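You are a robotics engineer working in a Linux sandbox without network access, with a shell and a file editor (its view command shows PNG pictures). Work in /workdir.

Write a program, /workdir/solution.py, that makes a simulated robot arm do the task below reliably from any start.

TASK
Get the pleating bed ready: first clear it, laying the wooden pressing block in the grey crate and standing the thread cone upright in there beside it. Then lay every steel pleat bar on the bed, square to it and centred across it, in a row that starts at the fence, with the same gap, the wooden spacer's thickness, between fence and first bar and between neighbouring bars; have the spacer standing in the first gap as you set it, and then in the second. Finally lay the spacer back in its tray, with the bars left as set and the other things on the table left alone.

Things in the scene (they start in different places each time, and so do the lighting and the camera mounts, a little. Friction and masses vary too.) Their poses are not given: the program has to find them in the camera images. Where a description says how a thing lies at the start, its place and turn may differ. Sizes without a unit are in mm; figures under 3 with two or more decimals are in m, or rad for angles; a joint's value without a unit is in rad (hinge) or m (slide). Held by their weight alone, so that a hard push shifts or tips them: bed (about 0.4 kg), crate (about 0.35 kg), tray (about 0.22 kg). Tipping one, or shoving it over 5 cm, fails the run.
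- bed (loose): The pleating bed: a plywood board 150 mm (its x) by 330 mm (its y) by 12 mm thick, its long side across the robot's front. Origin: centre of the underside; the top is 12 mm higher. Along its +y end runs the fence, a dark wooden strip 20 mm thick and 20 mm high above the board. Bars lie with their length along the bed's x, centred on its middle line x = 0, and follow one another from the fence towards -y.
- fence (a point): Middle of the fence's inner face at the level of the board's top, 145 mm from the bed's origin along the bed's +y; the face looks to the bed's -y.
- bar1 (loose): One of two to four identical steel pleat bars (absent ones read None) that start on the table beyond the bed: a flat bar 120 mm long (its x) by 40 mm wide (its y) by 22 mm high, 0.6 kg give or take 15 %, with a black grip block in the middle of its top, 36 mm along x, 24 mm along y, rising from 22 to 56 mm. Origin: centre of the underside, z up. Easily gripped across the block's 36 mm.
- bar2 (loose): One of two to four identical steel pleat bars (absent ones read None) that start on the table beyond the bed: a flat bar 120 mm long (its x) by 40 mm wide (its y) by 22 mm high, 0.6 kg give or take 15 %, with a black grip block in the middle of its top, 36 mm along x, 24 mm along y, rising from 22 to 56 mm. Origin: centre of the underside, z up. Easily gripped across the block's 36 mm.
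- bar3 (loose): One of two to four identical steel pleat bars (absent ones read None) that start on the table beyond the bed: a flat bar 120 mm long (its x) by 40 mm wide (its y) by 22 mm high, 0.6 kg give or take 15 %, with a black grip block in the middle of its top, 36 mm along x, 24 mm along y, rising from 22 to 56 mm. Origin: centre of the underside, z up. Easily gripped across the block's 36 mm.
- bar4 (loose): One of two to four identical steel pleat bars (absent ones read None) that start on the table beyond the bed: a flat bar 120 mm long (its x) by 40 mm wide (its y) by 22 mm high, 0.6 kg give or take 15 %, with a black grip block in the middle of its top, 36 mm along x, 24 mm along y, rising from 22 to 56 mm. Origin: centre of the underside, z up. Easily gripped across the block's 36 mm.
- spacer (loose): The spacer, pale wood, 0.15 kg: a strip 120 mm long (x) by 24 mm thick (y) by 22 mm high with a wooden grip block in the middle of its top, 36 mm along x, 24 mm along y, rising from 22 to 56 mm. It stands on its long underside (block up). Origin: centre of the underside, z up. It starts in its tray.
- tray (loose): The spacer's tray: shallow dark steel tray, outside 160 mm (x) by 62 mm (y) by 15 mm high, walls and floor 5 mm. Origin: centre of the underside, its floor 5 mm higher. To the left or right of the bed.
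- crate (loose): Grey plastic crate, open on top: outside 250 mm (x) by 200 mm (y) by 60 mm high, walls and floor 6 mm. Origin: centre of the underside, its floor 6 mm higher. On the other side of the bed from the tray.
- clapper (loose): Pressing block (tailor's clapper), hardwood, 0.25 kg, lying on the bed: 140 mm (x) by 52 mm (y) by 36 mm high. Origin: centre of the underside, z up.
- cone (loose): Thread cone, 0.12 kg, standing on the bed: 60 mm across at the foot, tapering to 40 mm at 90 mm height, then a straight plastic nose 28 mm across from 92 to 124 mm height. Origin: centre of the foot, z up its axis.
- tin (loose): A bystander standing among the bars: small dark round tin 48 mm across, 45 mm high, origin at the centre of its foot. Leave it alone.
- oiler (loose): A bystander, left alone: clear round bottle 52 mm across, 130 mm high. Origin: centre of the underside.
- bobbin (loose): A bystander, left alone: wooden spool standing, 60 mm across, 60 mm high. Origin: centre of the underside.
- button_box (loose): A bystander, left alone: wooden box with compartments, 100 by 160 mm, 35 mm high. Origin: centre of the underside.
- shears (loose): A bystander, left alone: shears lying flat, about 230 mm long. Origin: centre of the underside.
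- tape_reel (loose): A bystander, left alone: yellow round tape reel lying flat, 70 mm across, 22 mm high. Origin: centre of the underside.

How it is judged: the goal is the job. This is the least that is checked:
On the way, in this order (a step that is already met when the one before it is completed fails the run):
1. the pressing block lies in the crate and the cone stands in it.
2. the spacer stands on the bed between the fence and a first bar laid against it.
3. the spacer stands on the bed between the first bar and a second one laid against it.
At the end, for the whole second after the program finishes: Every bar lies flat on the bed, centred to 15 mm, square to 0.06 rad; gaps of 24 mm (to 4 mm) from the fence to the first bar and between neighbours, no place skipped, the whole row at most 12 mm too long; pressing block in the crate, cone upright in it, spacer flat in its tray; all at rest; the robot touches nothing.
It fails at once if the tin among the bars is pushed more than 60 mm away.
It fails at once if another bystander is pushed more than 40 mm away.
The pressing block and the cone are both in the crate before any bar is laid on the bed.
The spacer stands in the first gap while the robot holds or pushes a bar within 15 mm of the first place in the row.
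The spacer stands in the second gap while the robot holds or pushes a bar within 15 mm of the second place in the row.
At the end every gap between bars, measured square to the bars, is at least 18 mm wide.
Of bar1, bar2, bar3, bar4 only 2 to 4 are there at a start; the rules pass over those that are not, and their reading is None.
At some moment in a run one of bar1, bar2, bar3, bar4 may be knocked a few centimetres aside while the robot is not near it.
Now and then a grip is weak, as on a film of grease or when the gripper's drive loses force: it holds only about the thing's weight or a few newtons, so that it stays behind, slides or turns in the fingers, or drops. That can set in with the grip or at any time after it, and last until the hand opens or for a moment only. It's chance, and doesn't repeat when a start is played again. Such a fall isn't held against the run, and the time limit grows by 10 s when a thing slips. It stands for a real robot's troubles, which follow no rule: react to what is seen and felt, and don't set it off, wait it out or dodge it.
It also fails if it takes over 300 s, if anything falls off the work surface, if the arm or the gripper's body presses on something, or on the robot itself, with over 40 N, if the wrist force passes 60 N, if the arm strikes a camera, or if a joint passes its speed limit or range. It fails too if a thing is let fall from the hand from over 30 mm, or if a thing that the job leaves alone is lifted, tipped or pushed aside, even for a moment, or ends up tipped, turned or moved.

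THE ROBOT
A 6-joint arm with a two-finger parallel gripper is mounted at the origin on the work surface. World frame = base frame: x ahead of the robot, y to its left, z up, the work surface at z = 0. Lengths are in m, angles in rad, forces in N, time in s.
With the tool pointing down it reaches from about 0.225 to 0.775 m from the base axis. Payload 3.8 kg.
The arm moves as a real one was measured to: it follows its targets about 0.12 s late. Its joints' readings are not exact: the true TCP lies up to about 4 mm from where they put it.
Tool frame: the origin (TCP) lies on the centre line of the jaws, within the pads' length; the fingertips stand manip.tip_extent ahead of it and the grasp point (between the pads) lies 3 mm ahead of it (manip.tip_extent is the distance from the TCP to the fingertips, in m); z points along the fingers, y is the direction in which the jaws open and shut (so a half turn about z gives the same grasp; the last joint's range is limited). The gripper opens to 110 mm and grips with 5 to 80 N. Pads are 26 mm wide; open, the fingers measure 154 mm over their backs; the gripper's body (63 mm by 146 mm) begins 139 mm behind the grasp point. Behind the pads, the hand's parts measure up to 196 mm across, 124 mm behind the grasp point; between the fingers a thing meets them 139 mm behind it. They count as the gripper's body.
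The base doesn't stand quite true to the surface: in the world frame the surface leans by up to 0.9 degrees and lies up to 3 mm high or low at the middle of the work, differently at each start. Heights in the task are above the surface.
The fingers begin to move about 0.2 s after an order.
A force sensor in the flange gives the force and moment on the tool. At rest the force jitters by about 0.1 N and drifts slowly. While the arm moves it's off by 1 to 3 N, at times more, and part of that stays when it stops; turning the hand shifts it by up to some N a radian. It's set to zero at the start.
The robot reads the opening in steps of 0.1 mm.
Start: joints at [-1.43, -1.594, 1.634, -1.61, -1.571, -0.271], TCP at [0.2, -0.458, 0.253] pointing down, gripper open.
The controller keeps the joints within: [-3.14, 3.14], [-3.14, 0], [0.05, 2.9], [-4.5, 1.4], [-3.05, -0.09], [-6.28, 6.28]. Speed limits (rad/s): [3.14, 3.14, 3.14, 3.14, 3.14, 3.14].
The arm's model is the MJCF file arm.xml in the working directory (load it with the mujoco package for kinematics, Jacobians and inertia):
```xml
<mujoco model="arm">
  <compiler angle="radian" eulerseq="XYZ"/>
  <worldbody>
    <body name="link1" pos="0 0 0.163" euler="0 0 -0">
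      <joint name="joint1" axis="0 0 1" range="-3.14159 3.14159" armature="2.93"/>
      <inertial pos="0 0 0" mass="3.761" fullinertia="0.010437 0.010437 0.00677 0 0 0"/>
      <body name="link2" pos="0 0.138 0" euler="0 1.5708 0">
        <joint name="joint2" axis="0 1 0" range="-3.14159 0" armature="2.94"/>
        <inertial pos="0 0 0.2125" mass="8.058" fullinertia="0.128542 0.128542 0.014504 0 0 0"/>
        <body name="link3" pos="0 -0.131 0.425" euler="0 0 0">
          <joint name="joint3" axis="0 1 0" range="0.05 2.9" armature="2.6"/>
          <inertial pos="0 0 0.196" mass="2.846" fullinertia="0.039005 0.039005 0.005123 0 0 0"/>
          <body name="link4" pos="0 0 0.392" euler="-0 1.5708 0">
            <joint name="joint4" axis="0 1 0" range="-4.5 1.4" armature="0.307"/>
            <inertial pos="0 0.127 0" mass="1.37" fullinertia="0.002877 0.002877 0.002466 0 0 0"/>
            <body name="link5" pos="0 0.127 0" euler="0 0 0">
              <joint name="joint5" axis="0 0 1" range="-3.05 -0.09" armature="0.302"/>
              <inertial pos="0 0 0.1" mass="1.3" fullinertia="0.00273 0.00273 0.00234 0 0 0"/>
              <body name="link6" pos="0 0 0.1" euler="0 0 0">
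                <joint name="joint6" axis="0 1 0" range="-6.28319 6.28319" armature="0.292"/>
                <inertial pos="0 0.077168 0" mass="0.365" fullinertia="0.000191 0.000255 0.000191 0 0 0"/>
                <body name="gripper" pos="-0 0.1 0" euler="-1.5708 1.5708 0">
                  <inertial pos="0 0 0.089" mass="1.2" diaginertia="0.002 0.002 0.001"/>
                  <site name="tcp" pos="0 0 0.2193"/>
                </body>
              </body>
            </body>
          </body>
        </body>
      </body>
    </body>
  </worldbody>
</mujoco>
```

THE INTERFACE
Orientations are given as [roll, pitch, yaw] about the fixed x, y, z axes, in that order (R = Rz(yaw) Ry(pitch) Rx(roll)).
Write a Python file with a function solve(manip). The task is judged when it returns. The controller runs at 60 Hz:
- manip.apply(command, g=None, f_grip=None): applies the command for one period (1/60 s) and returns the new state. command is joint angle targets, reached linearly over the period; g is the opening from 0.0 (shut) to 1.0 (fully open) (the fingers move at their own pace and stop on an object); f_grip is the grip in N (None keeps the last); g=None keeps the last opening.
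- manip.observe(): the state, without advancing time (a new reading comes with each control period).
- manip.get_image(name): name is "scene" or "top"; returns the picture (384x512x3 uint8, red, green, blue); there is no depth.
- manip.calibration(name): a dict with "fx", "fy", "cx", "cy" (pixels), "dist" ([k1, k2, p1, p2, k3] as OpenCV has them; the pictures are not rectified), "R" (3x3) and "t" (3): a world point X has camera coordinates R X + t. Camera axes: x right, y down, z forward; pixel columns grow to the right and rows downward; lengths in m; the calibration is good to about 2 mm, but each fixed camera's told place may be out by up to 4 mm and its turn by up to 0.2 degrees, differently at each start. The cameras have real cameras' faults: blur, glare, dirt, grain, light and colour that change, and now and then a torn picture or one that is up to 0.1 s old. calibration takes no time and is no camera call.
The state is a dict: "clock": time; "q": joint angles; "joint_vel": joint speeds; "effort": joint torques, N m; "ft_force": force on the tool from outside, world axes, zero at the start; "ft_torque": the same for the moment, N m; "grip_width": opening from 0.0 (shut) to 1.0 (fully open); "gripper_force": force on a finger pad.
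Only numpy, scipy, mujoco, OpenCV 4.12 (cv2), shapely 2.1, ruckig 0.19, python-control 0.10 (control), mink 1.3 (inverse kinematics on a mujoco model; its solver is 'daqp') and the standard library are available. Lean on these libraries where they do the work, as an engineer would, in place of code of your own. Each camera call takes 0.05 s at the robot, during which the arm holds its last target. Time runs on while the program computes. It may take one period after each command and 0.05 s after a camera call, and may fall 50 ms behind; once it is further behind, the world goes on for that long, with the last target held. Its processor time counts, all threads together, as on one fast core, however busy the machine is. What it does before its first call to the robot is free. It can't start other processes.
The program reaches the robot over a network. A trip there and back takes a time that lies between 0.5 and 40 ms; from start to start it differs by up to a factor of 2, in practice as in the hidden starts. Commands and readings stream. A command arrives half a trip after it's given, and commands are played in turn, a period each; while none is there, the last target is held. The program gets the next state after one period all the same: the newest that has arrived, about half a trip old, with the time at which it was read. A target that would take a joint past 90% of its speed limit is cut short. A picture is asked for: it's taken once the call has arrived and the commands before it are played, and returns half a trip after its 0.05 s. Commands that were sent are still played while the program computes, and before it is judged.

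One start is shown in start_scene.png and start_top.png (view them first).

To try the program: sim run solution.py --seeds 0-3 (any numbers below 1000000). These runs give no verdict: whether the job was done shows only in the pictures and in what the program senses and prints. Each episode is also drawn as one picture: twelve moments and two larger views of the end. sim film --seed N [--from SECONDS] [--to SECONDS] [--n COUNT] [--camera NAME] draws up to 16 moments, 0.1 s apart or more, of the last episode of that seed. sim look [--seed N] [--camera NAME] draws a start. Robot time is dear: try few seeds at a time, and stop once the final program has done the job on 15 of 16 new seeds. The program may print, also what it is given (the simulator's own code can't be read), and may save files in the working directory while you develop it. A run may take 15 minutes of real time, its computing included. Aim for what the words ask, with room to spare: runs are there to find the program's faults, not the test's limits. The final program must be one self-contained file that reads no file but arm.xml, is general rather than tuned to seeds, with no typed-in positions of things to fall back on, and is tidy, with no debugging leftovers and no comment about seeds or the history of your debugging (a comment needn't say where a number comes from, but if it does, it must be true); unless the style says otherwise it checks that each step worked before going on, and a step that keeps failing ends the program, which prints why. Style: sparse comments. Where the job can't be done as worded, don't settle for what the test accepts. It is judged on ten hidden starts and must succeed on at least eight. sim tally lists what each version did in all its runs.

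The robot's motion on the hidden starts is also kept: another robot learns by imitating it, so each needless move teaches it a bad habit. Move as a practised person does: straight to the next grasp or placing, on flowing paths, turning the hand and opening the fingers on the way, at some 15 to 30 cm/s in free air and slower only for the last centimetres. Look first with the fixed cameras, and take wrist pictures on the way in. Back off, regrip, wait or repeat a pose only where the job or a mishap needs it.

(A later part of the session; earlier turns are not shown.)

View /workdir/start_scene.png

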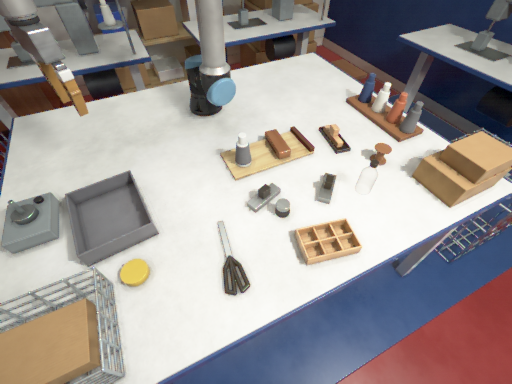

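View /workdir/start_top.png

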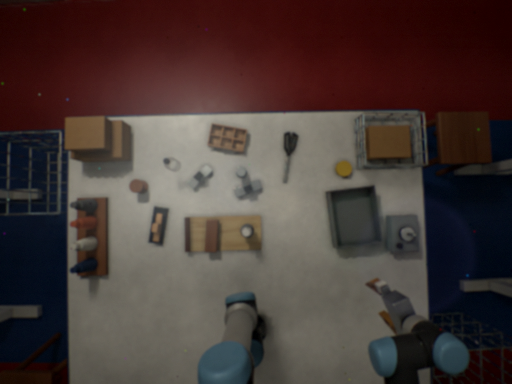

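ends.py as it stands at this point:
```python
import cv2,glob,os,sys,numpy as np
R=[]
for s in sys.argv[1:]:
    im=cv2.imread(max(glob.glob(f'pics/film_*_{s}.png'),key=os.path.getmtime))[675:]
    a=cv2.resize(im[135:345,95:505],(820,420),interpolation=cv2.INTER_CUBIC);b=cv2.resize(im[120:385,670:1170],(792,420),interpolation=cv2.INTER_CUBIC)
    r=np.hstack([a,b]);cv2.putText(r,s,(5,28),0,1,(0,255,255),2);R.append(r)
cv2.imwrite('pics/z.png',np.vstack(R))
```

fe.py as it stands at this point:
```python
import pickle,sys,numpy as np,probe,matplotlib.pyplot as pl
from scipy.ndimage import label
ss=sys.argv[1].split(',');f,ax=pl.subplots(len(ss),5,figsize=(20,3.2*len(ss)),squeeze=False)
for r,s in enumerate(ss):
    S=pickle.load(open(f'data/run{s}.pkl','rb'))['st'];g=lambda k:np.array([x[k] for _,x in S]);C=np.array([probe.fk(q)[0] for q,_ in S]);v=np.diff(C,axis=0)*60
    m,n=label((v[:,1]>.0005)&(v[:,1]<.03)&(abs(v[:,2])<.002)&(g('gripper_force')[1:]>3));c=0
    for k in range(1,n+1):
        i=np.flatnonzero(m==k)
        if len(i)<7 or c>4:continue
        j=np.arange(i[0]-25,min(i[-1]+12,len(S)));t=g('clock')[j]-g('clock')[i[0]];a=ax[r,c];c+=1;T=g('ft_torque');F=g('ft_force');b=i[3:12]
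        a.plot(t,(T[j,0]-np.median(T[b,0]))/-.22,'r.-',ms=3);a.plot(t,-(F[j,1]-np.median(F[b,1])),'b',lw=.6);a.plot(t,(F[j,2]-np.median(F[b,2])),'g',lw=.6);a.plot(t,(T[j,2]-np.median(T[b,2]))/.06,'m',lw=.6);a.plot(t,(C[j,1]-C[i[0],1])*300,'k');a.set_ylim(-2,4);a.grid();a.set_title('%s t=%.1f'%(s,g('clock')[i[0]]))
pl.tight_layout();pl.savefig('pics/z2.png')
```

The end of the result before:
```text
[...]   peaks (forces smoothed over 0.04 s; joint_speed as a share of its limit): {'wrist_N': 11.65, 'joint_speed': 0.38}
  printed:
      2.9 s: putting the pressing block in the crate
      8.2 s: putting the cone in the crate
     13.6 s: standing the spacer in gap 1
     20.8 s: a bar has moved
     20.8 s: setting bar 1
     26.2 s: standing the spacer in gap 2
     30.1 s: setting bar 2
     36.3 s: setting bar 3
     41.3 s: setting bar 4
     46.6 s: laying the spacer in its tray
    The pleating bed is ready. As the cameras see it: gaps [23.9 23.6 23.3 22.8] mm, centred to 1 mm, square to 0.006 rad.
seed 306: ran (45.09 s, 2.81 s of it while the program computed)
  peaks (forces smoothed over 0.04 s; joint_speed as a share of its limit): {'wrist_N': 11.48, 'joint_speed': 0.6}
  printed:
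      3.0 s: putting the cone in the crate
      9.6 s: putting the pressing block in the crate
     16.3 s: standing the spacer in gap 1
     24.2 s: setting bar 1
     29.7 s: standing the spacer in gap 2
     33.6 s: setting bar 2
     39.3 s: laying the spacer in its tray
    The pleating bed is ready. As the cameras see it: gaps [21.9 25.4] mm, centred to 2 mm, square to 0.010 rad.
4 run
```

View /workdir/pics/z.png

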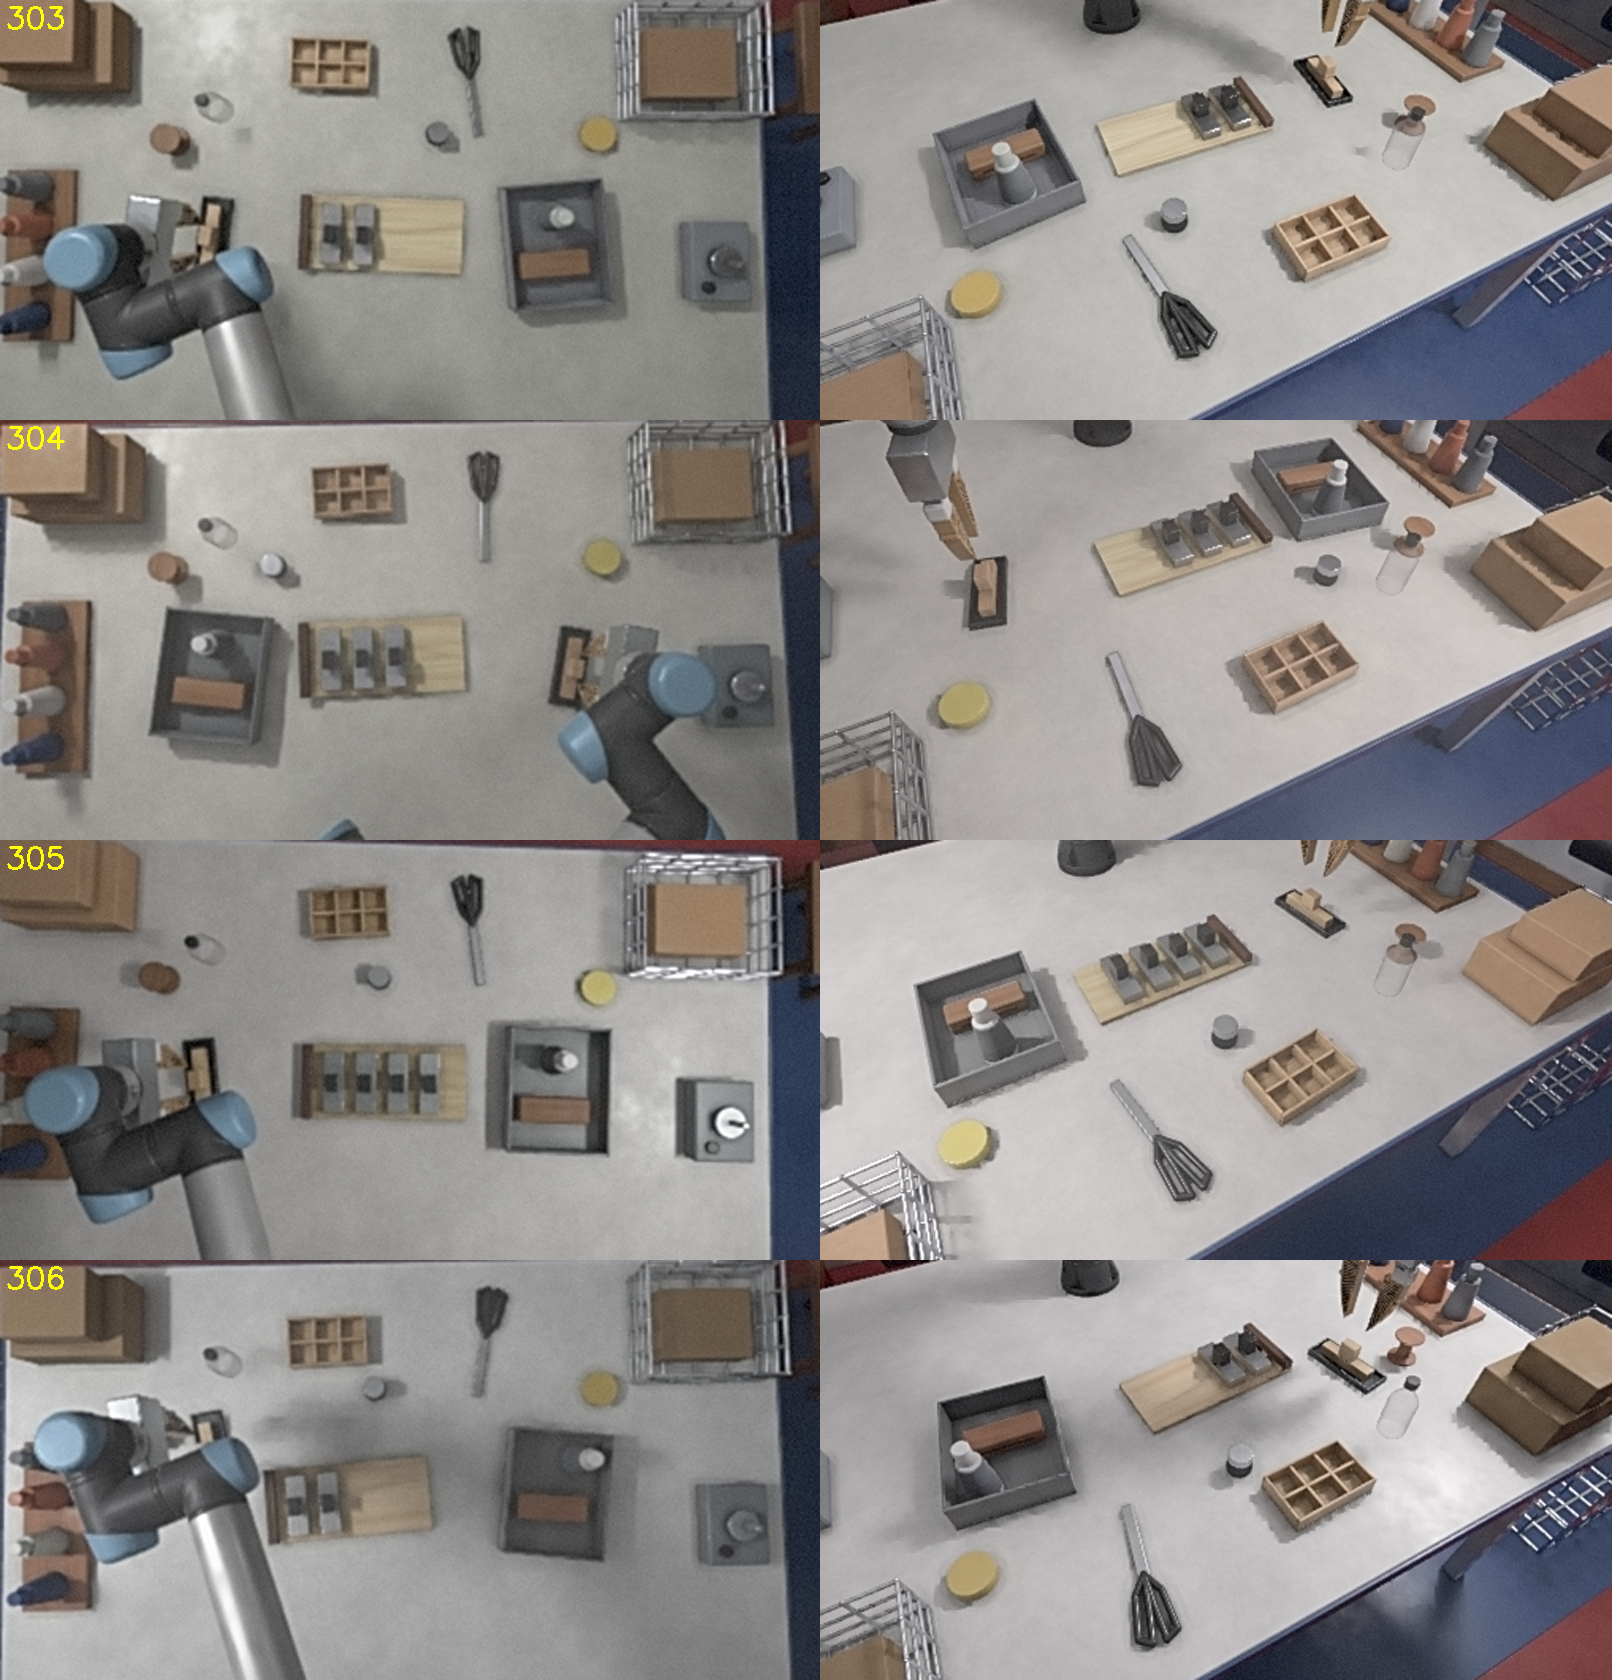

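```bash
cd /workdir && sim run solution.py --seeds 307-310 | tee -a finallog | grep -v drawn; python ends.py 307 308 309 310
```

View /workdir/pics/z.png

```text
seed 307: ran (51.96 s, 3.48 s of it while the program computed)
  peaks (forces smoothed over 0.04 s; joint_speed as a share of its limit): {'wrist_N': 10.5, 'joint_speed': 0.47}
  printed:
      3.0 s: putting the pressing block in the crate
      9.6 s: putting the cone in the crate
     14.4 s: standing the spacer in gap 1
     21.3 s: setting bar 1
     26.5 s: standing the spacer in gap 2
     30.6 s: setting bar 2
     36.2 s: setting bar 3
     40.7 s: setting bar 4
     45.3 s: laying the spacer in its tray
    The pleating bed is ready. As the cameras see it: gaps [24.3 23.7 23.  23.4] mm, centred to 1 mm, square to 0.006 rad.
seed 308: ran (63.53 s, 4.12 s of it while the program computed)
  peaks (forces smoothed over 0.04 s; joint_speed as a share of its limit): {'wrist_N': 11.11, 'joint_speed': 0.47}
  printed:
      3.1 s: putting the pressing block in the crate
      9.5 s: putting the cone in the crate
     16.5 s: standing the spacer in gap 1
     23.5 s: setting bar 1
     28.3 s: standing the spacer in gap 2
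     29.8 s: setting bar 1
     33.9 s: standing the spacer in gap 2
     37.9 s: setting bar 2
     43.8 s: setting bar 3
     48.2 s: setting bar 4
     53.0 s: laying the spacer in its tray
     56.9 s: a bar has moved
     57.1 s: setting bar 4
    The pleating bed is ready. As the cameras see it: gaps [23.3 23.7 23.4 23.1] mm, centred to 1 mm, square to 0.011 rad.
seed 309: ran (71.28 s, 3.86 s of it while the program computed)
  peaks (forces smoothed over 0.04 s; joint_speed as a share of its limit): {'wrist_N': 10.8, 'joint_speed': 0.58}
  printed:
      3.0 s: putting the pressing block in the crate
      9.4 s: putting the cone in the crate
     14.5 s: standing the spacer in gap 1
     23.9 s: setting bar 1
     29.6 s: standing the spacer in gap 2
     33.7 s: setting bar 2
     39.0 s: setting bar 3
     43.3 s: a bar has moved
     43.6 s: moving a bar out of the way
     47.6 s: standing the spacer in gap 1
     52.2 s: setting bar 1
     58.0 s: setting bar 4
     63.4 s: laying the spacer in its tray
    The pleating bed is ready. As the cameras see it: gaps [22.7 24.8 22.5 23.8] mm, centred to 2 mm, square to 0.024 rad.
seed 310: ran (48.39 s, 2.48 s of it while the program computed)
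  peaks (forces smoothed over 0.04 s; joint_speed as a share of its limit): {'wrist_N': 10.66, 'joint_speed': 0.6}
  printed:
      2.7 s: putting the pressing block in the crate
      9.3 s: putting the cone in the crate
     16.6 s: standing the spacer in gap 1
     26.2 s: setting bar 1
     31.5 s: standing the spacer in gap 2
     35.7 s: setting bar 2
     41.5 s: laying the spacer in its tray
    The pleating bed is ready. As the cameras see it: gaps [23.7 24. ] mm, centred to 1 mm, square to 0.009 rad.
4 run
```

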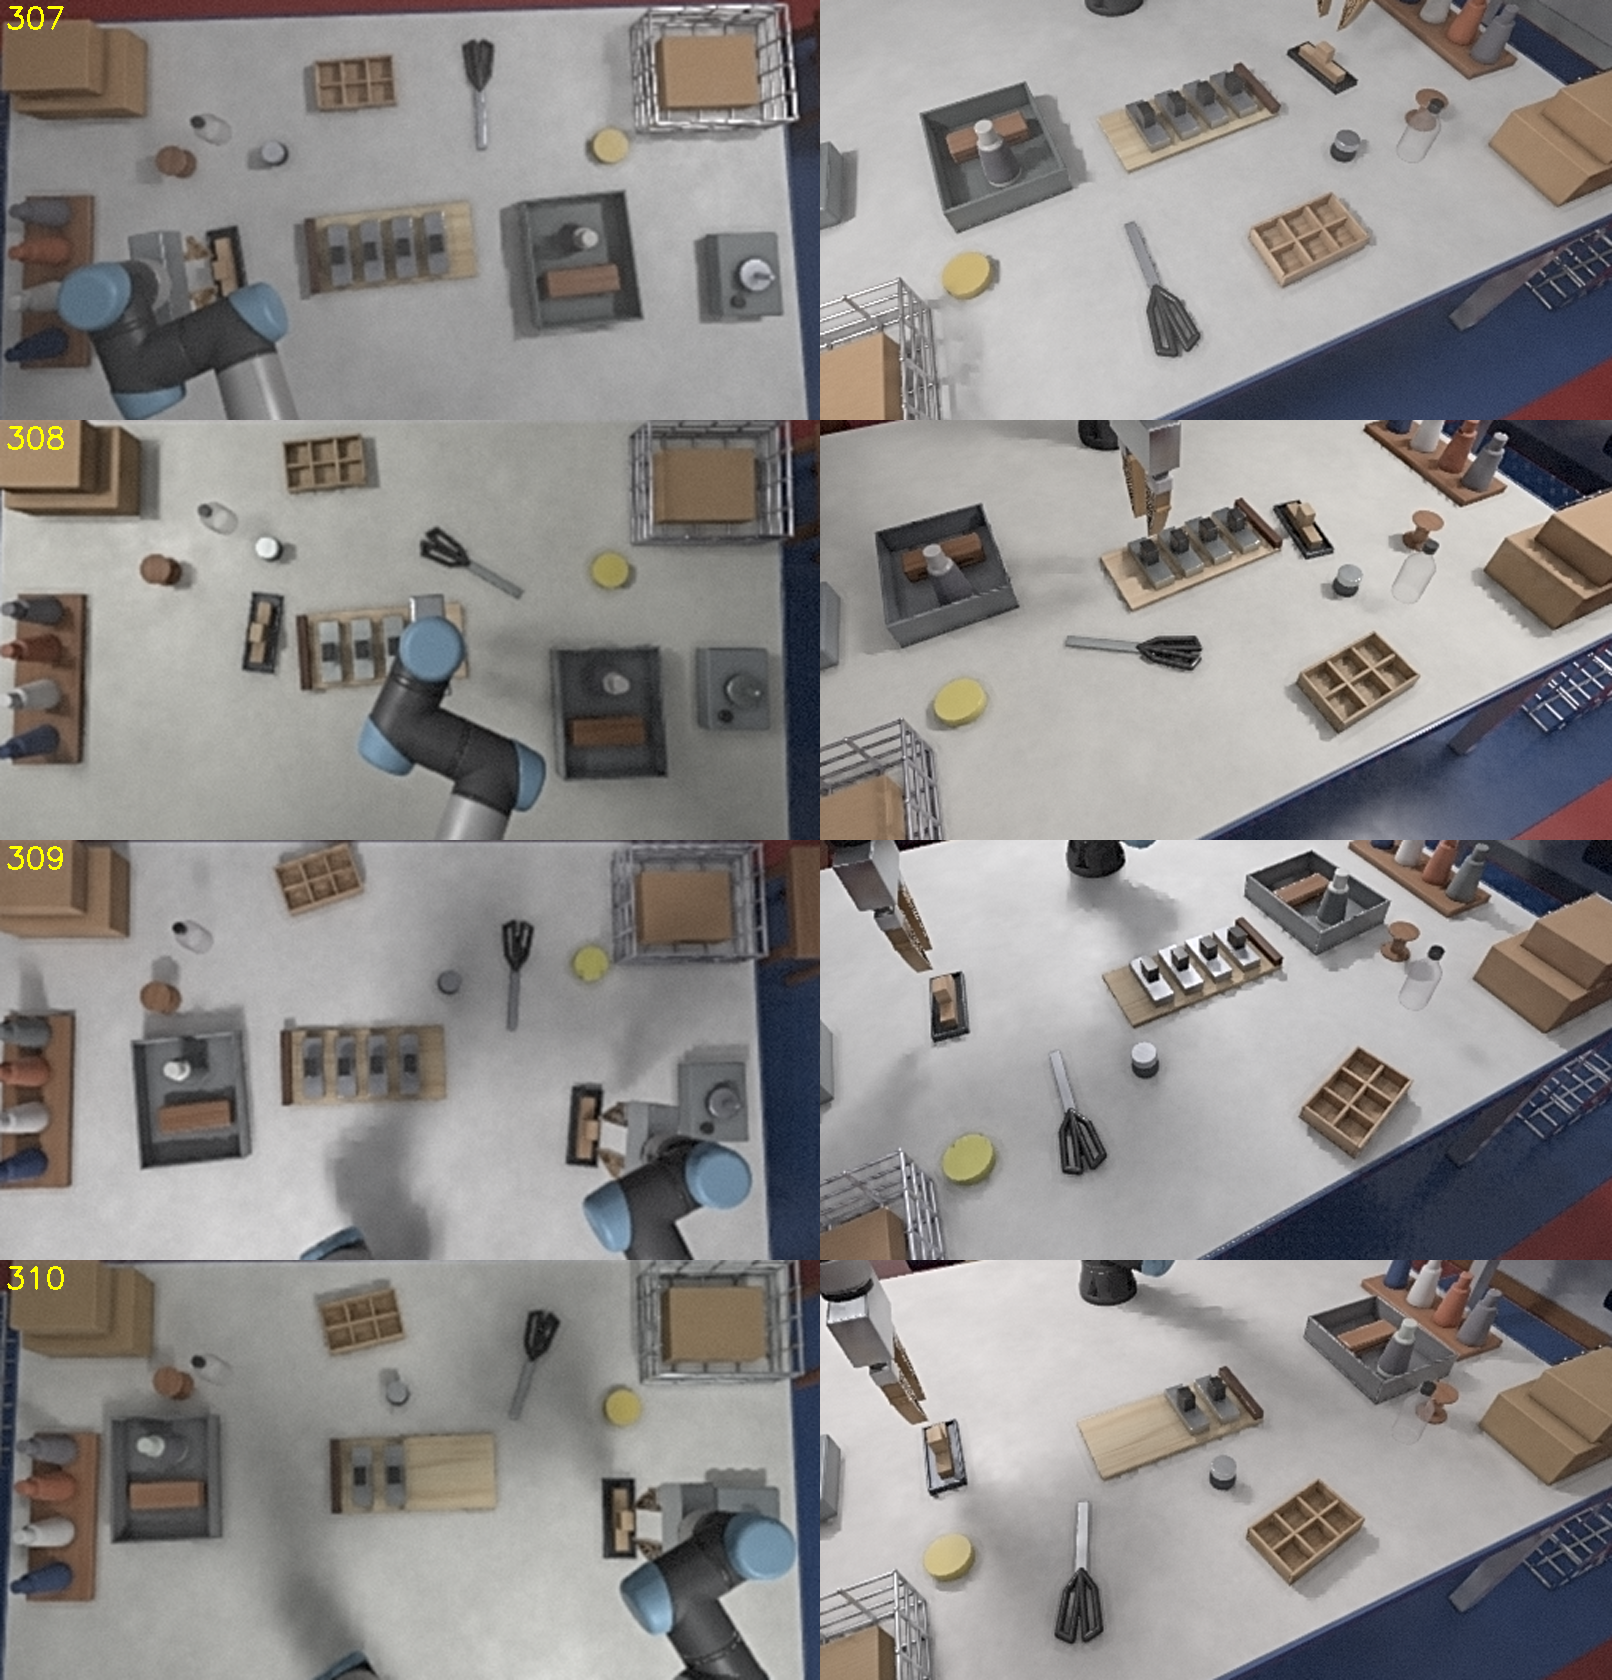

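```bash
cd /workdir && sim run solution.py --seeds 311-315 | tee -a finallog | grep -v drawn; python ends.py 311 312 313 314 315; sim tally | tail -4; md5sum solution.py
```

View /workdir/pics/z.png

```text
seed 311: ran (77.69 s, 4.52 s of it while the program computed)
  peaks (forces smoothed over 0.04 s; joint_speed as a share of its limit): {'wrist_N': 30.46, 'joint_speed': 0.6}
  printed:
      3.0 s: putting the pressing block in the crate
     10.1 s: putting the cone in the crate
     17.2 s: standing the spacer in gap 1
     26.7 s: setting bar 1
     32.5 s: standing the spacer in gap 2
     36.4 s: setting bar 2
     42.7 s: setting bar 3
     45.1 s: a bar has moved
     47.1 s: the bar met something on the way
     53.0 s: setting bar 2
     57.3 s: setting bar 3
     60.7 s: setting bar 4
     65.7 s: laying the spacer in its tray
     67.6 s: setting bar 4
     70.5 s: laying the spacer in its tray
    The pleating bed is ready. As the cameras see it: gaps [23.4 24.2 23.9 23.8] mm, centred to 1 mm, square to 0.011 rad.
seed 312: ran (126.04 s, 56.98 s of it while the program computed)
  peaks (forces smoothed over 0.04 s; joint_speed as a share of its limit): {'wrist_N': 10.26, 'joint_speed': 0.6}
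  printed:
      3.1 s: putting the cone in the crate
      9.4 s: putting the pressing block in the crate
     15.1 s: standing the spacer in gap 1
     22.8 s: a bar has moved
     23.0 s: setting bar 1
     28.1 s: standing the spacer in gap 2
     32.2 s: setting bar 2
     38.5 s: setting bar 3
     41.1 s: the fingers did not close properly on the bar
     46.1 s: setting bar 3
     48.7 s: the fingers did not close properly on the bar
     50.5 s: setting bar 3
     51.6 s: the fingers did not close properly on the bar
     56.8 s: setting bar 3
     59.2 s: the fingers did not close properly on the bar
     61.0 s: setting bar 3
     62.3 s: the fingers did not close properly on the bar
     74.1 s: standing the bar up
     74.1 s: there is no safe way to take hold of the bar
     82.9 s: standing the bar up
     82.9 s: there is no safe way to take hold of the bar
     91.5 s: standing the bar up
     91.5 s: there is no safe way to take hold of the bar
     99.5 s: standing the bar up
     99.5 s: there is no safe way to take hold of the bar
    108.6 s: standing the bar up
    108.6 s: there is no safe way to take hold of the bar
    117.2 s: standing the bar up
    117.2 s: there is no safe way to take hold of the bar
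    Stopped: standing the bar up was tried 6 times without lasting success.
seed 313: ran (53.96 s, 3.46 s of it while the program computed)
  peaks (forces smoothed over 0.04 s; joint_speed as a share of its limit): {'wrist_N': 11.07, 'joint_speed': 0.41}
  printed:
      3.1 s: putting the pressing block in the crate
     10.3 s: putting the cone in the crate
     15.9 s: standing the spacer in gap 1
     20.8 s: it slipped out of the fingers
     21.9 s: standing the spacer in gap 1
     27.1 s: setting bar 1
     32.8 s: standing the spacer in gap 2
     36.8 s: setting bar 2
     42.6 s: setting bar 3
     47.5 s: laying the spacer in its tray
    The pleating bed is ready. As the cameras see it: gaps [23.9 23.7 23. ] mm, centred to 1 mm, square to 0.011 rad.
seed 314: ran (79.56 s, 35.14 s of it while the program computed)
  peaks (forces smoothed over 0.04 s; joint_speed as a share of its limit): {'wrist_N': 12.13, 'joint_speed': 0.3}
  printed:
      2.9 s: putting the pressing block in the crate
      9.6 s: putting the cone in the crate
     15.3 s: standing the spacer in gap 1
     20.0 s: it slipped out of the fingers
     21.4 s: standing the spacer in gap 1
     27.7 s: setting bar 1
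     33.6 s: standing the spacer in gap 2
     37.8 s: setting bar 2
     37.8 s: there is no safe way to take hold of the bar
     47.9 s: setting bar 2
     47.9 s: there is no safe way to take hold of the bar
     54.0 s: setting bar 2
     54.0 s: there is no safe way to take hold of the bar
     60.6 s: setting bar 2
     60.6 s: there is no safe way to take hold of the bar
     66.5 s: setting bar 2
     66.5 s: there is no safe way to take hold of the bar
     72.3 s: setting bar 2
     72.3 s: there is no safe way to take hold of the bar
    Stopped: setting bar 2 was tried 6 times without lasting success.
seed 315: ran (54.66 s, 4.19 s of it while the program computed)
  peaks (forces smoothed over 0.04 s; joint_speed as a share of its limit): {'wrist_N': 12.89, 'joint_speed': 0.25}
  printed:
      3.5 s: putting the pressing block in the crate
      9.9 s: putting the cone in the crate
     15.0 s: standing the spacer in gap 1
     22.6 s: setting bar 1
     27.7 s: standing the spacer in gap 2
     31.8 s: setting bar 2
     37.4 s: setting bar 3
     42.3 s: setting bar 4
     48.1 s: laying the spacer in its tray
    The pleating bed is ready. As the cameras see it: gaps [24.3 23.7 24.2 24.5] mm, centred to 3 mm, square to 0.003 rad.
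5 run
version 16, dev.py: 2 runs, on seeds 108-109; peak wrist force 14 N, highest fall 64 mm, largest shift of a thing to be left alone 0 mm
version 17, solution.py: 4 runs, on seeds 200-203; peak wrist force 13 N, highest fall 0 mm, largest shift of a thing to be left alone 19 mm
version 18, dev.py: 1 runs, on seeds 202; peak wrist force 12 N, highest fall 0 mm, largest shift of a thing to be left alone 0 mm
version 19, solution.py as it stands: 17 runs, on seeds 202,300-315; peak wrist force 30 N, highest fall 0 mm, largest shift of a thing to be left alone 0 mm
3c4298c234589dd19e8002360fafde6c  solution.py
```

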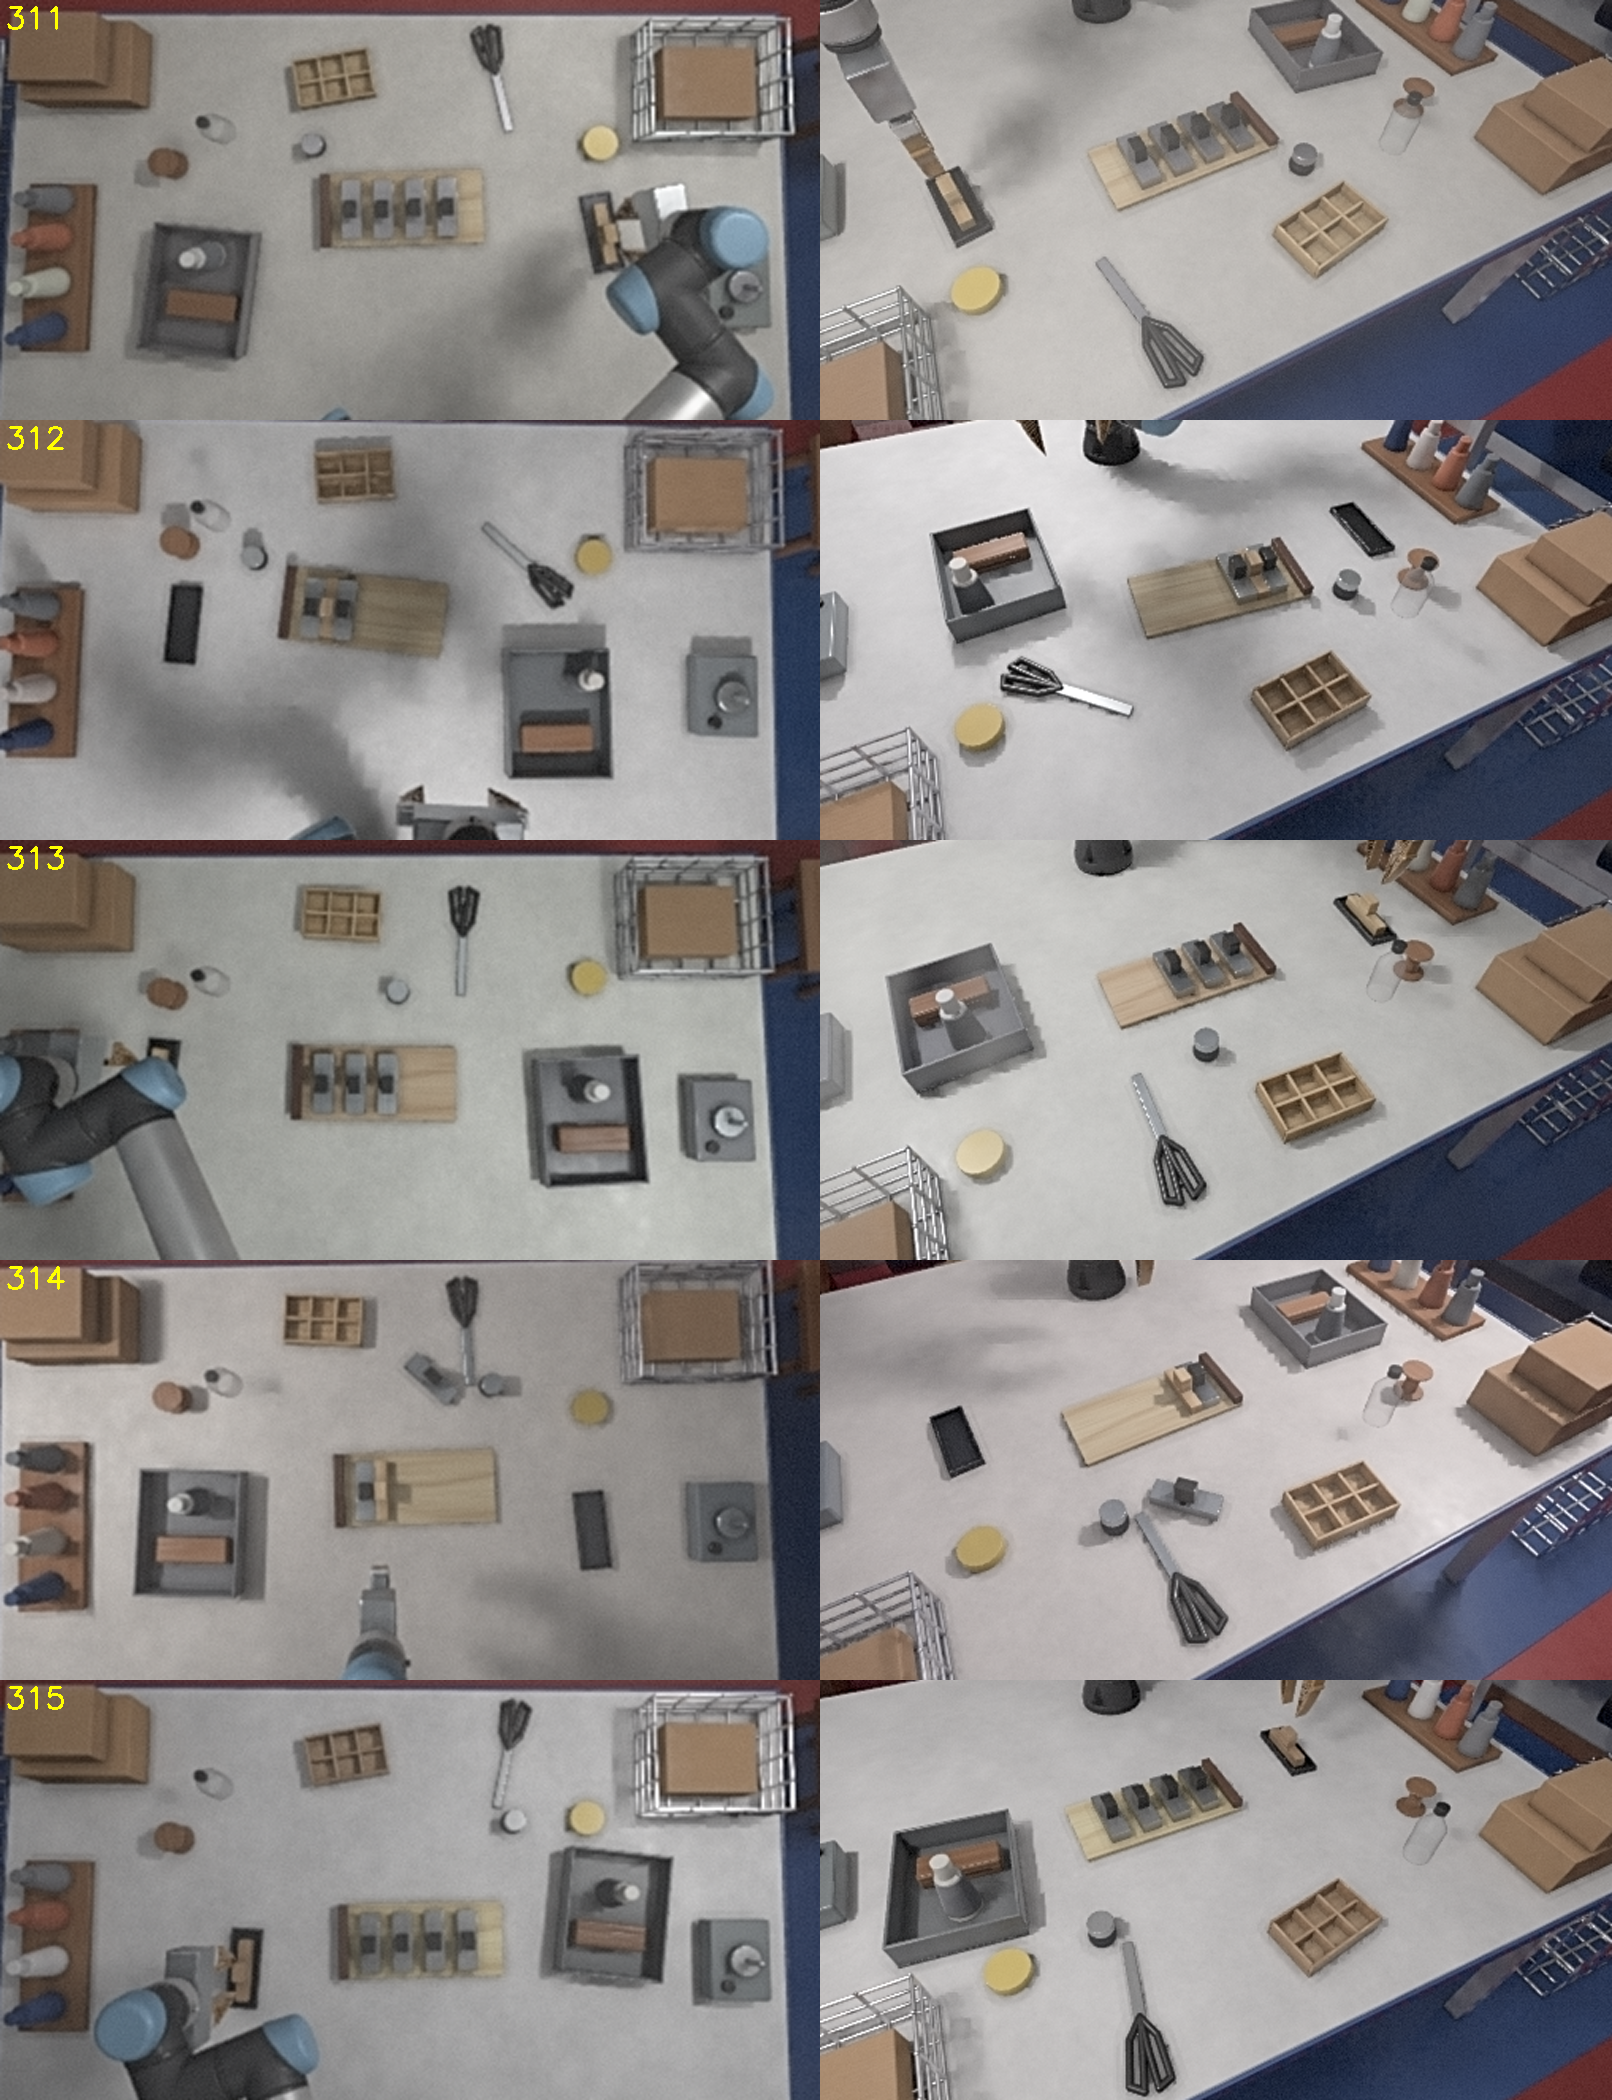

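```bash
cd /workdir && cat grab.py; ls data | head -70 | tr '\n' ' '; grep -l "truth\|COUNTS\|N=\[" t*.py
```

```bash
cd /workdir && python - <<'E'
import subprocess,re,cv2,numpy as np
R=[]
for s,t in((200,53),(201,53),(202,0),(203,67)):
    if s==202:continue
    f=re.search(r'/\S+png',subprocess.getoutput(f'sim film --seed {s} --from 0 --to {t} --n 2 --camera scene'))[0];im=cv2.imread(f)
    r=cv2.resize(np.hstack([im[130:390,70:570],im[130:390,670:1170]]),None,fx=1.7,fy=1.7,interpolation=cv2.INTER_CUBIC);cv2.putText(r,str(s),(5,28),0,1,(0,255,255),2);R.append(r)
cv2.imwrite('pics/z2.png',np.vstack(R))
E
```

View /workdir/pics/z2.png

```text
import numpy as np, pickle, time, os
def solve(manip):
    d={'cal':{n:manip.calibration(n) for n in('scene','top')},'tip':manip.tip_extent,'s':manip.observe()}
    d['im']={n:[manip.get_image(n) for _ in range(3)] for n in('scene','top')}
    k=len(os.listdir('/workdir/data'))
    name='/workdir/data/g_%d_%d.pkl'%(time.time_ns(),os.getpid())
    pickle.dump(d,open(name,'wb'))
    print(name)
poses.pkl probe.pkl run0.pkl run100.pkl run101.pkl run102.pkl run103.pkl run104.pkl run105.pkl run106.pkl run107.pkl run108.pkl run109.pkl run14.pkl run20.pkl run202.pkl run22.pkl run25.pkl run29.pkl run3.pkl run37.pkl run4.pkl s0.pkl s1.pkl s10.pkl s11.pkl s12.pkl s13.pkl s14.pkl s15.pkl s16.pkl s17.pkl s18.pkl s19.pkl s2.pkl s20.pkl s21.pkl s22.pkl s23.pkl s24.pkl s25.pkl s26.pkl s27.pkl s28.pkl s29.pkl s3.pkl s30.pkl s31.pkl s32.pkl s33.pkl s34.pkl s35.pkl s36.pkl s37.pkl s38.pkl s39.pkl s4.pkl s40.pkl s41.pkl s42.pkl s43.pkl s44.pkl s45.pkl s46.pkl s47.pkl s5.pkl s6.pkl s7.pkl s8.pkl s9.pkl t20.py
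```

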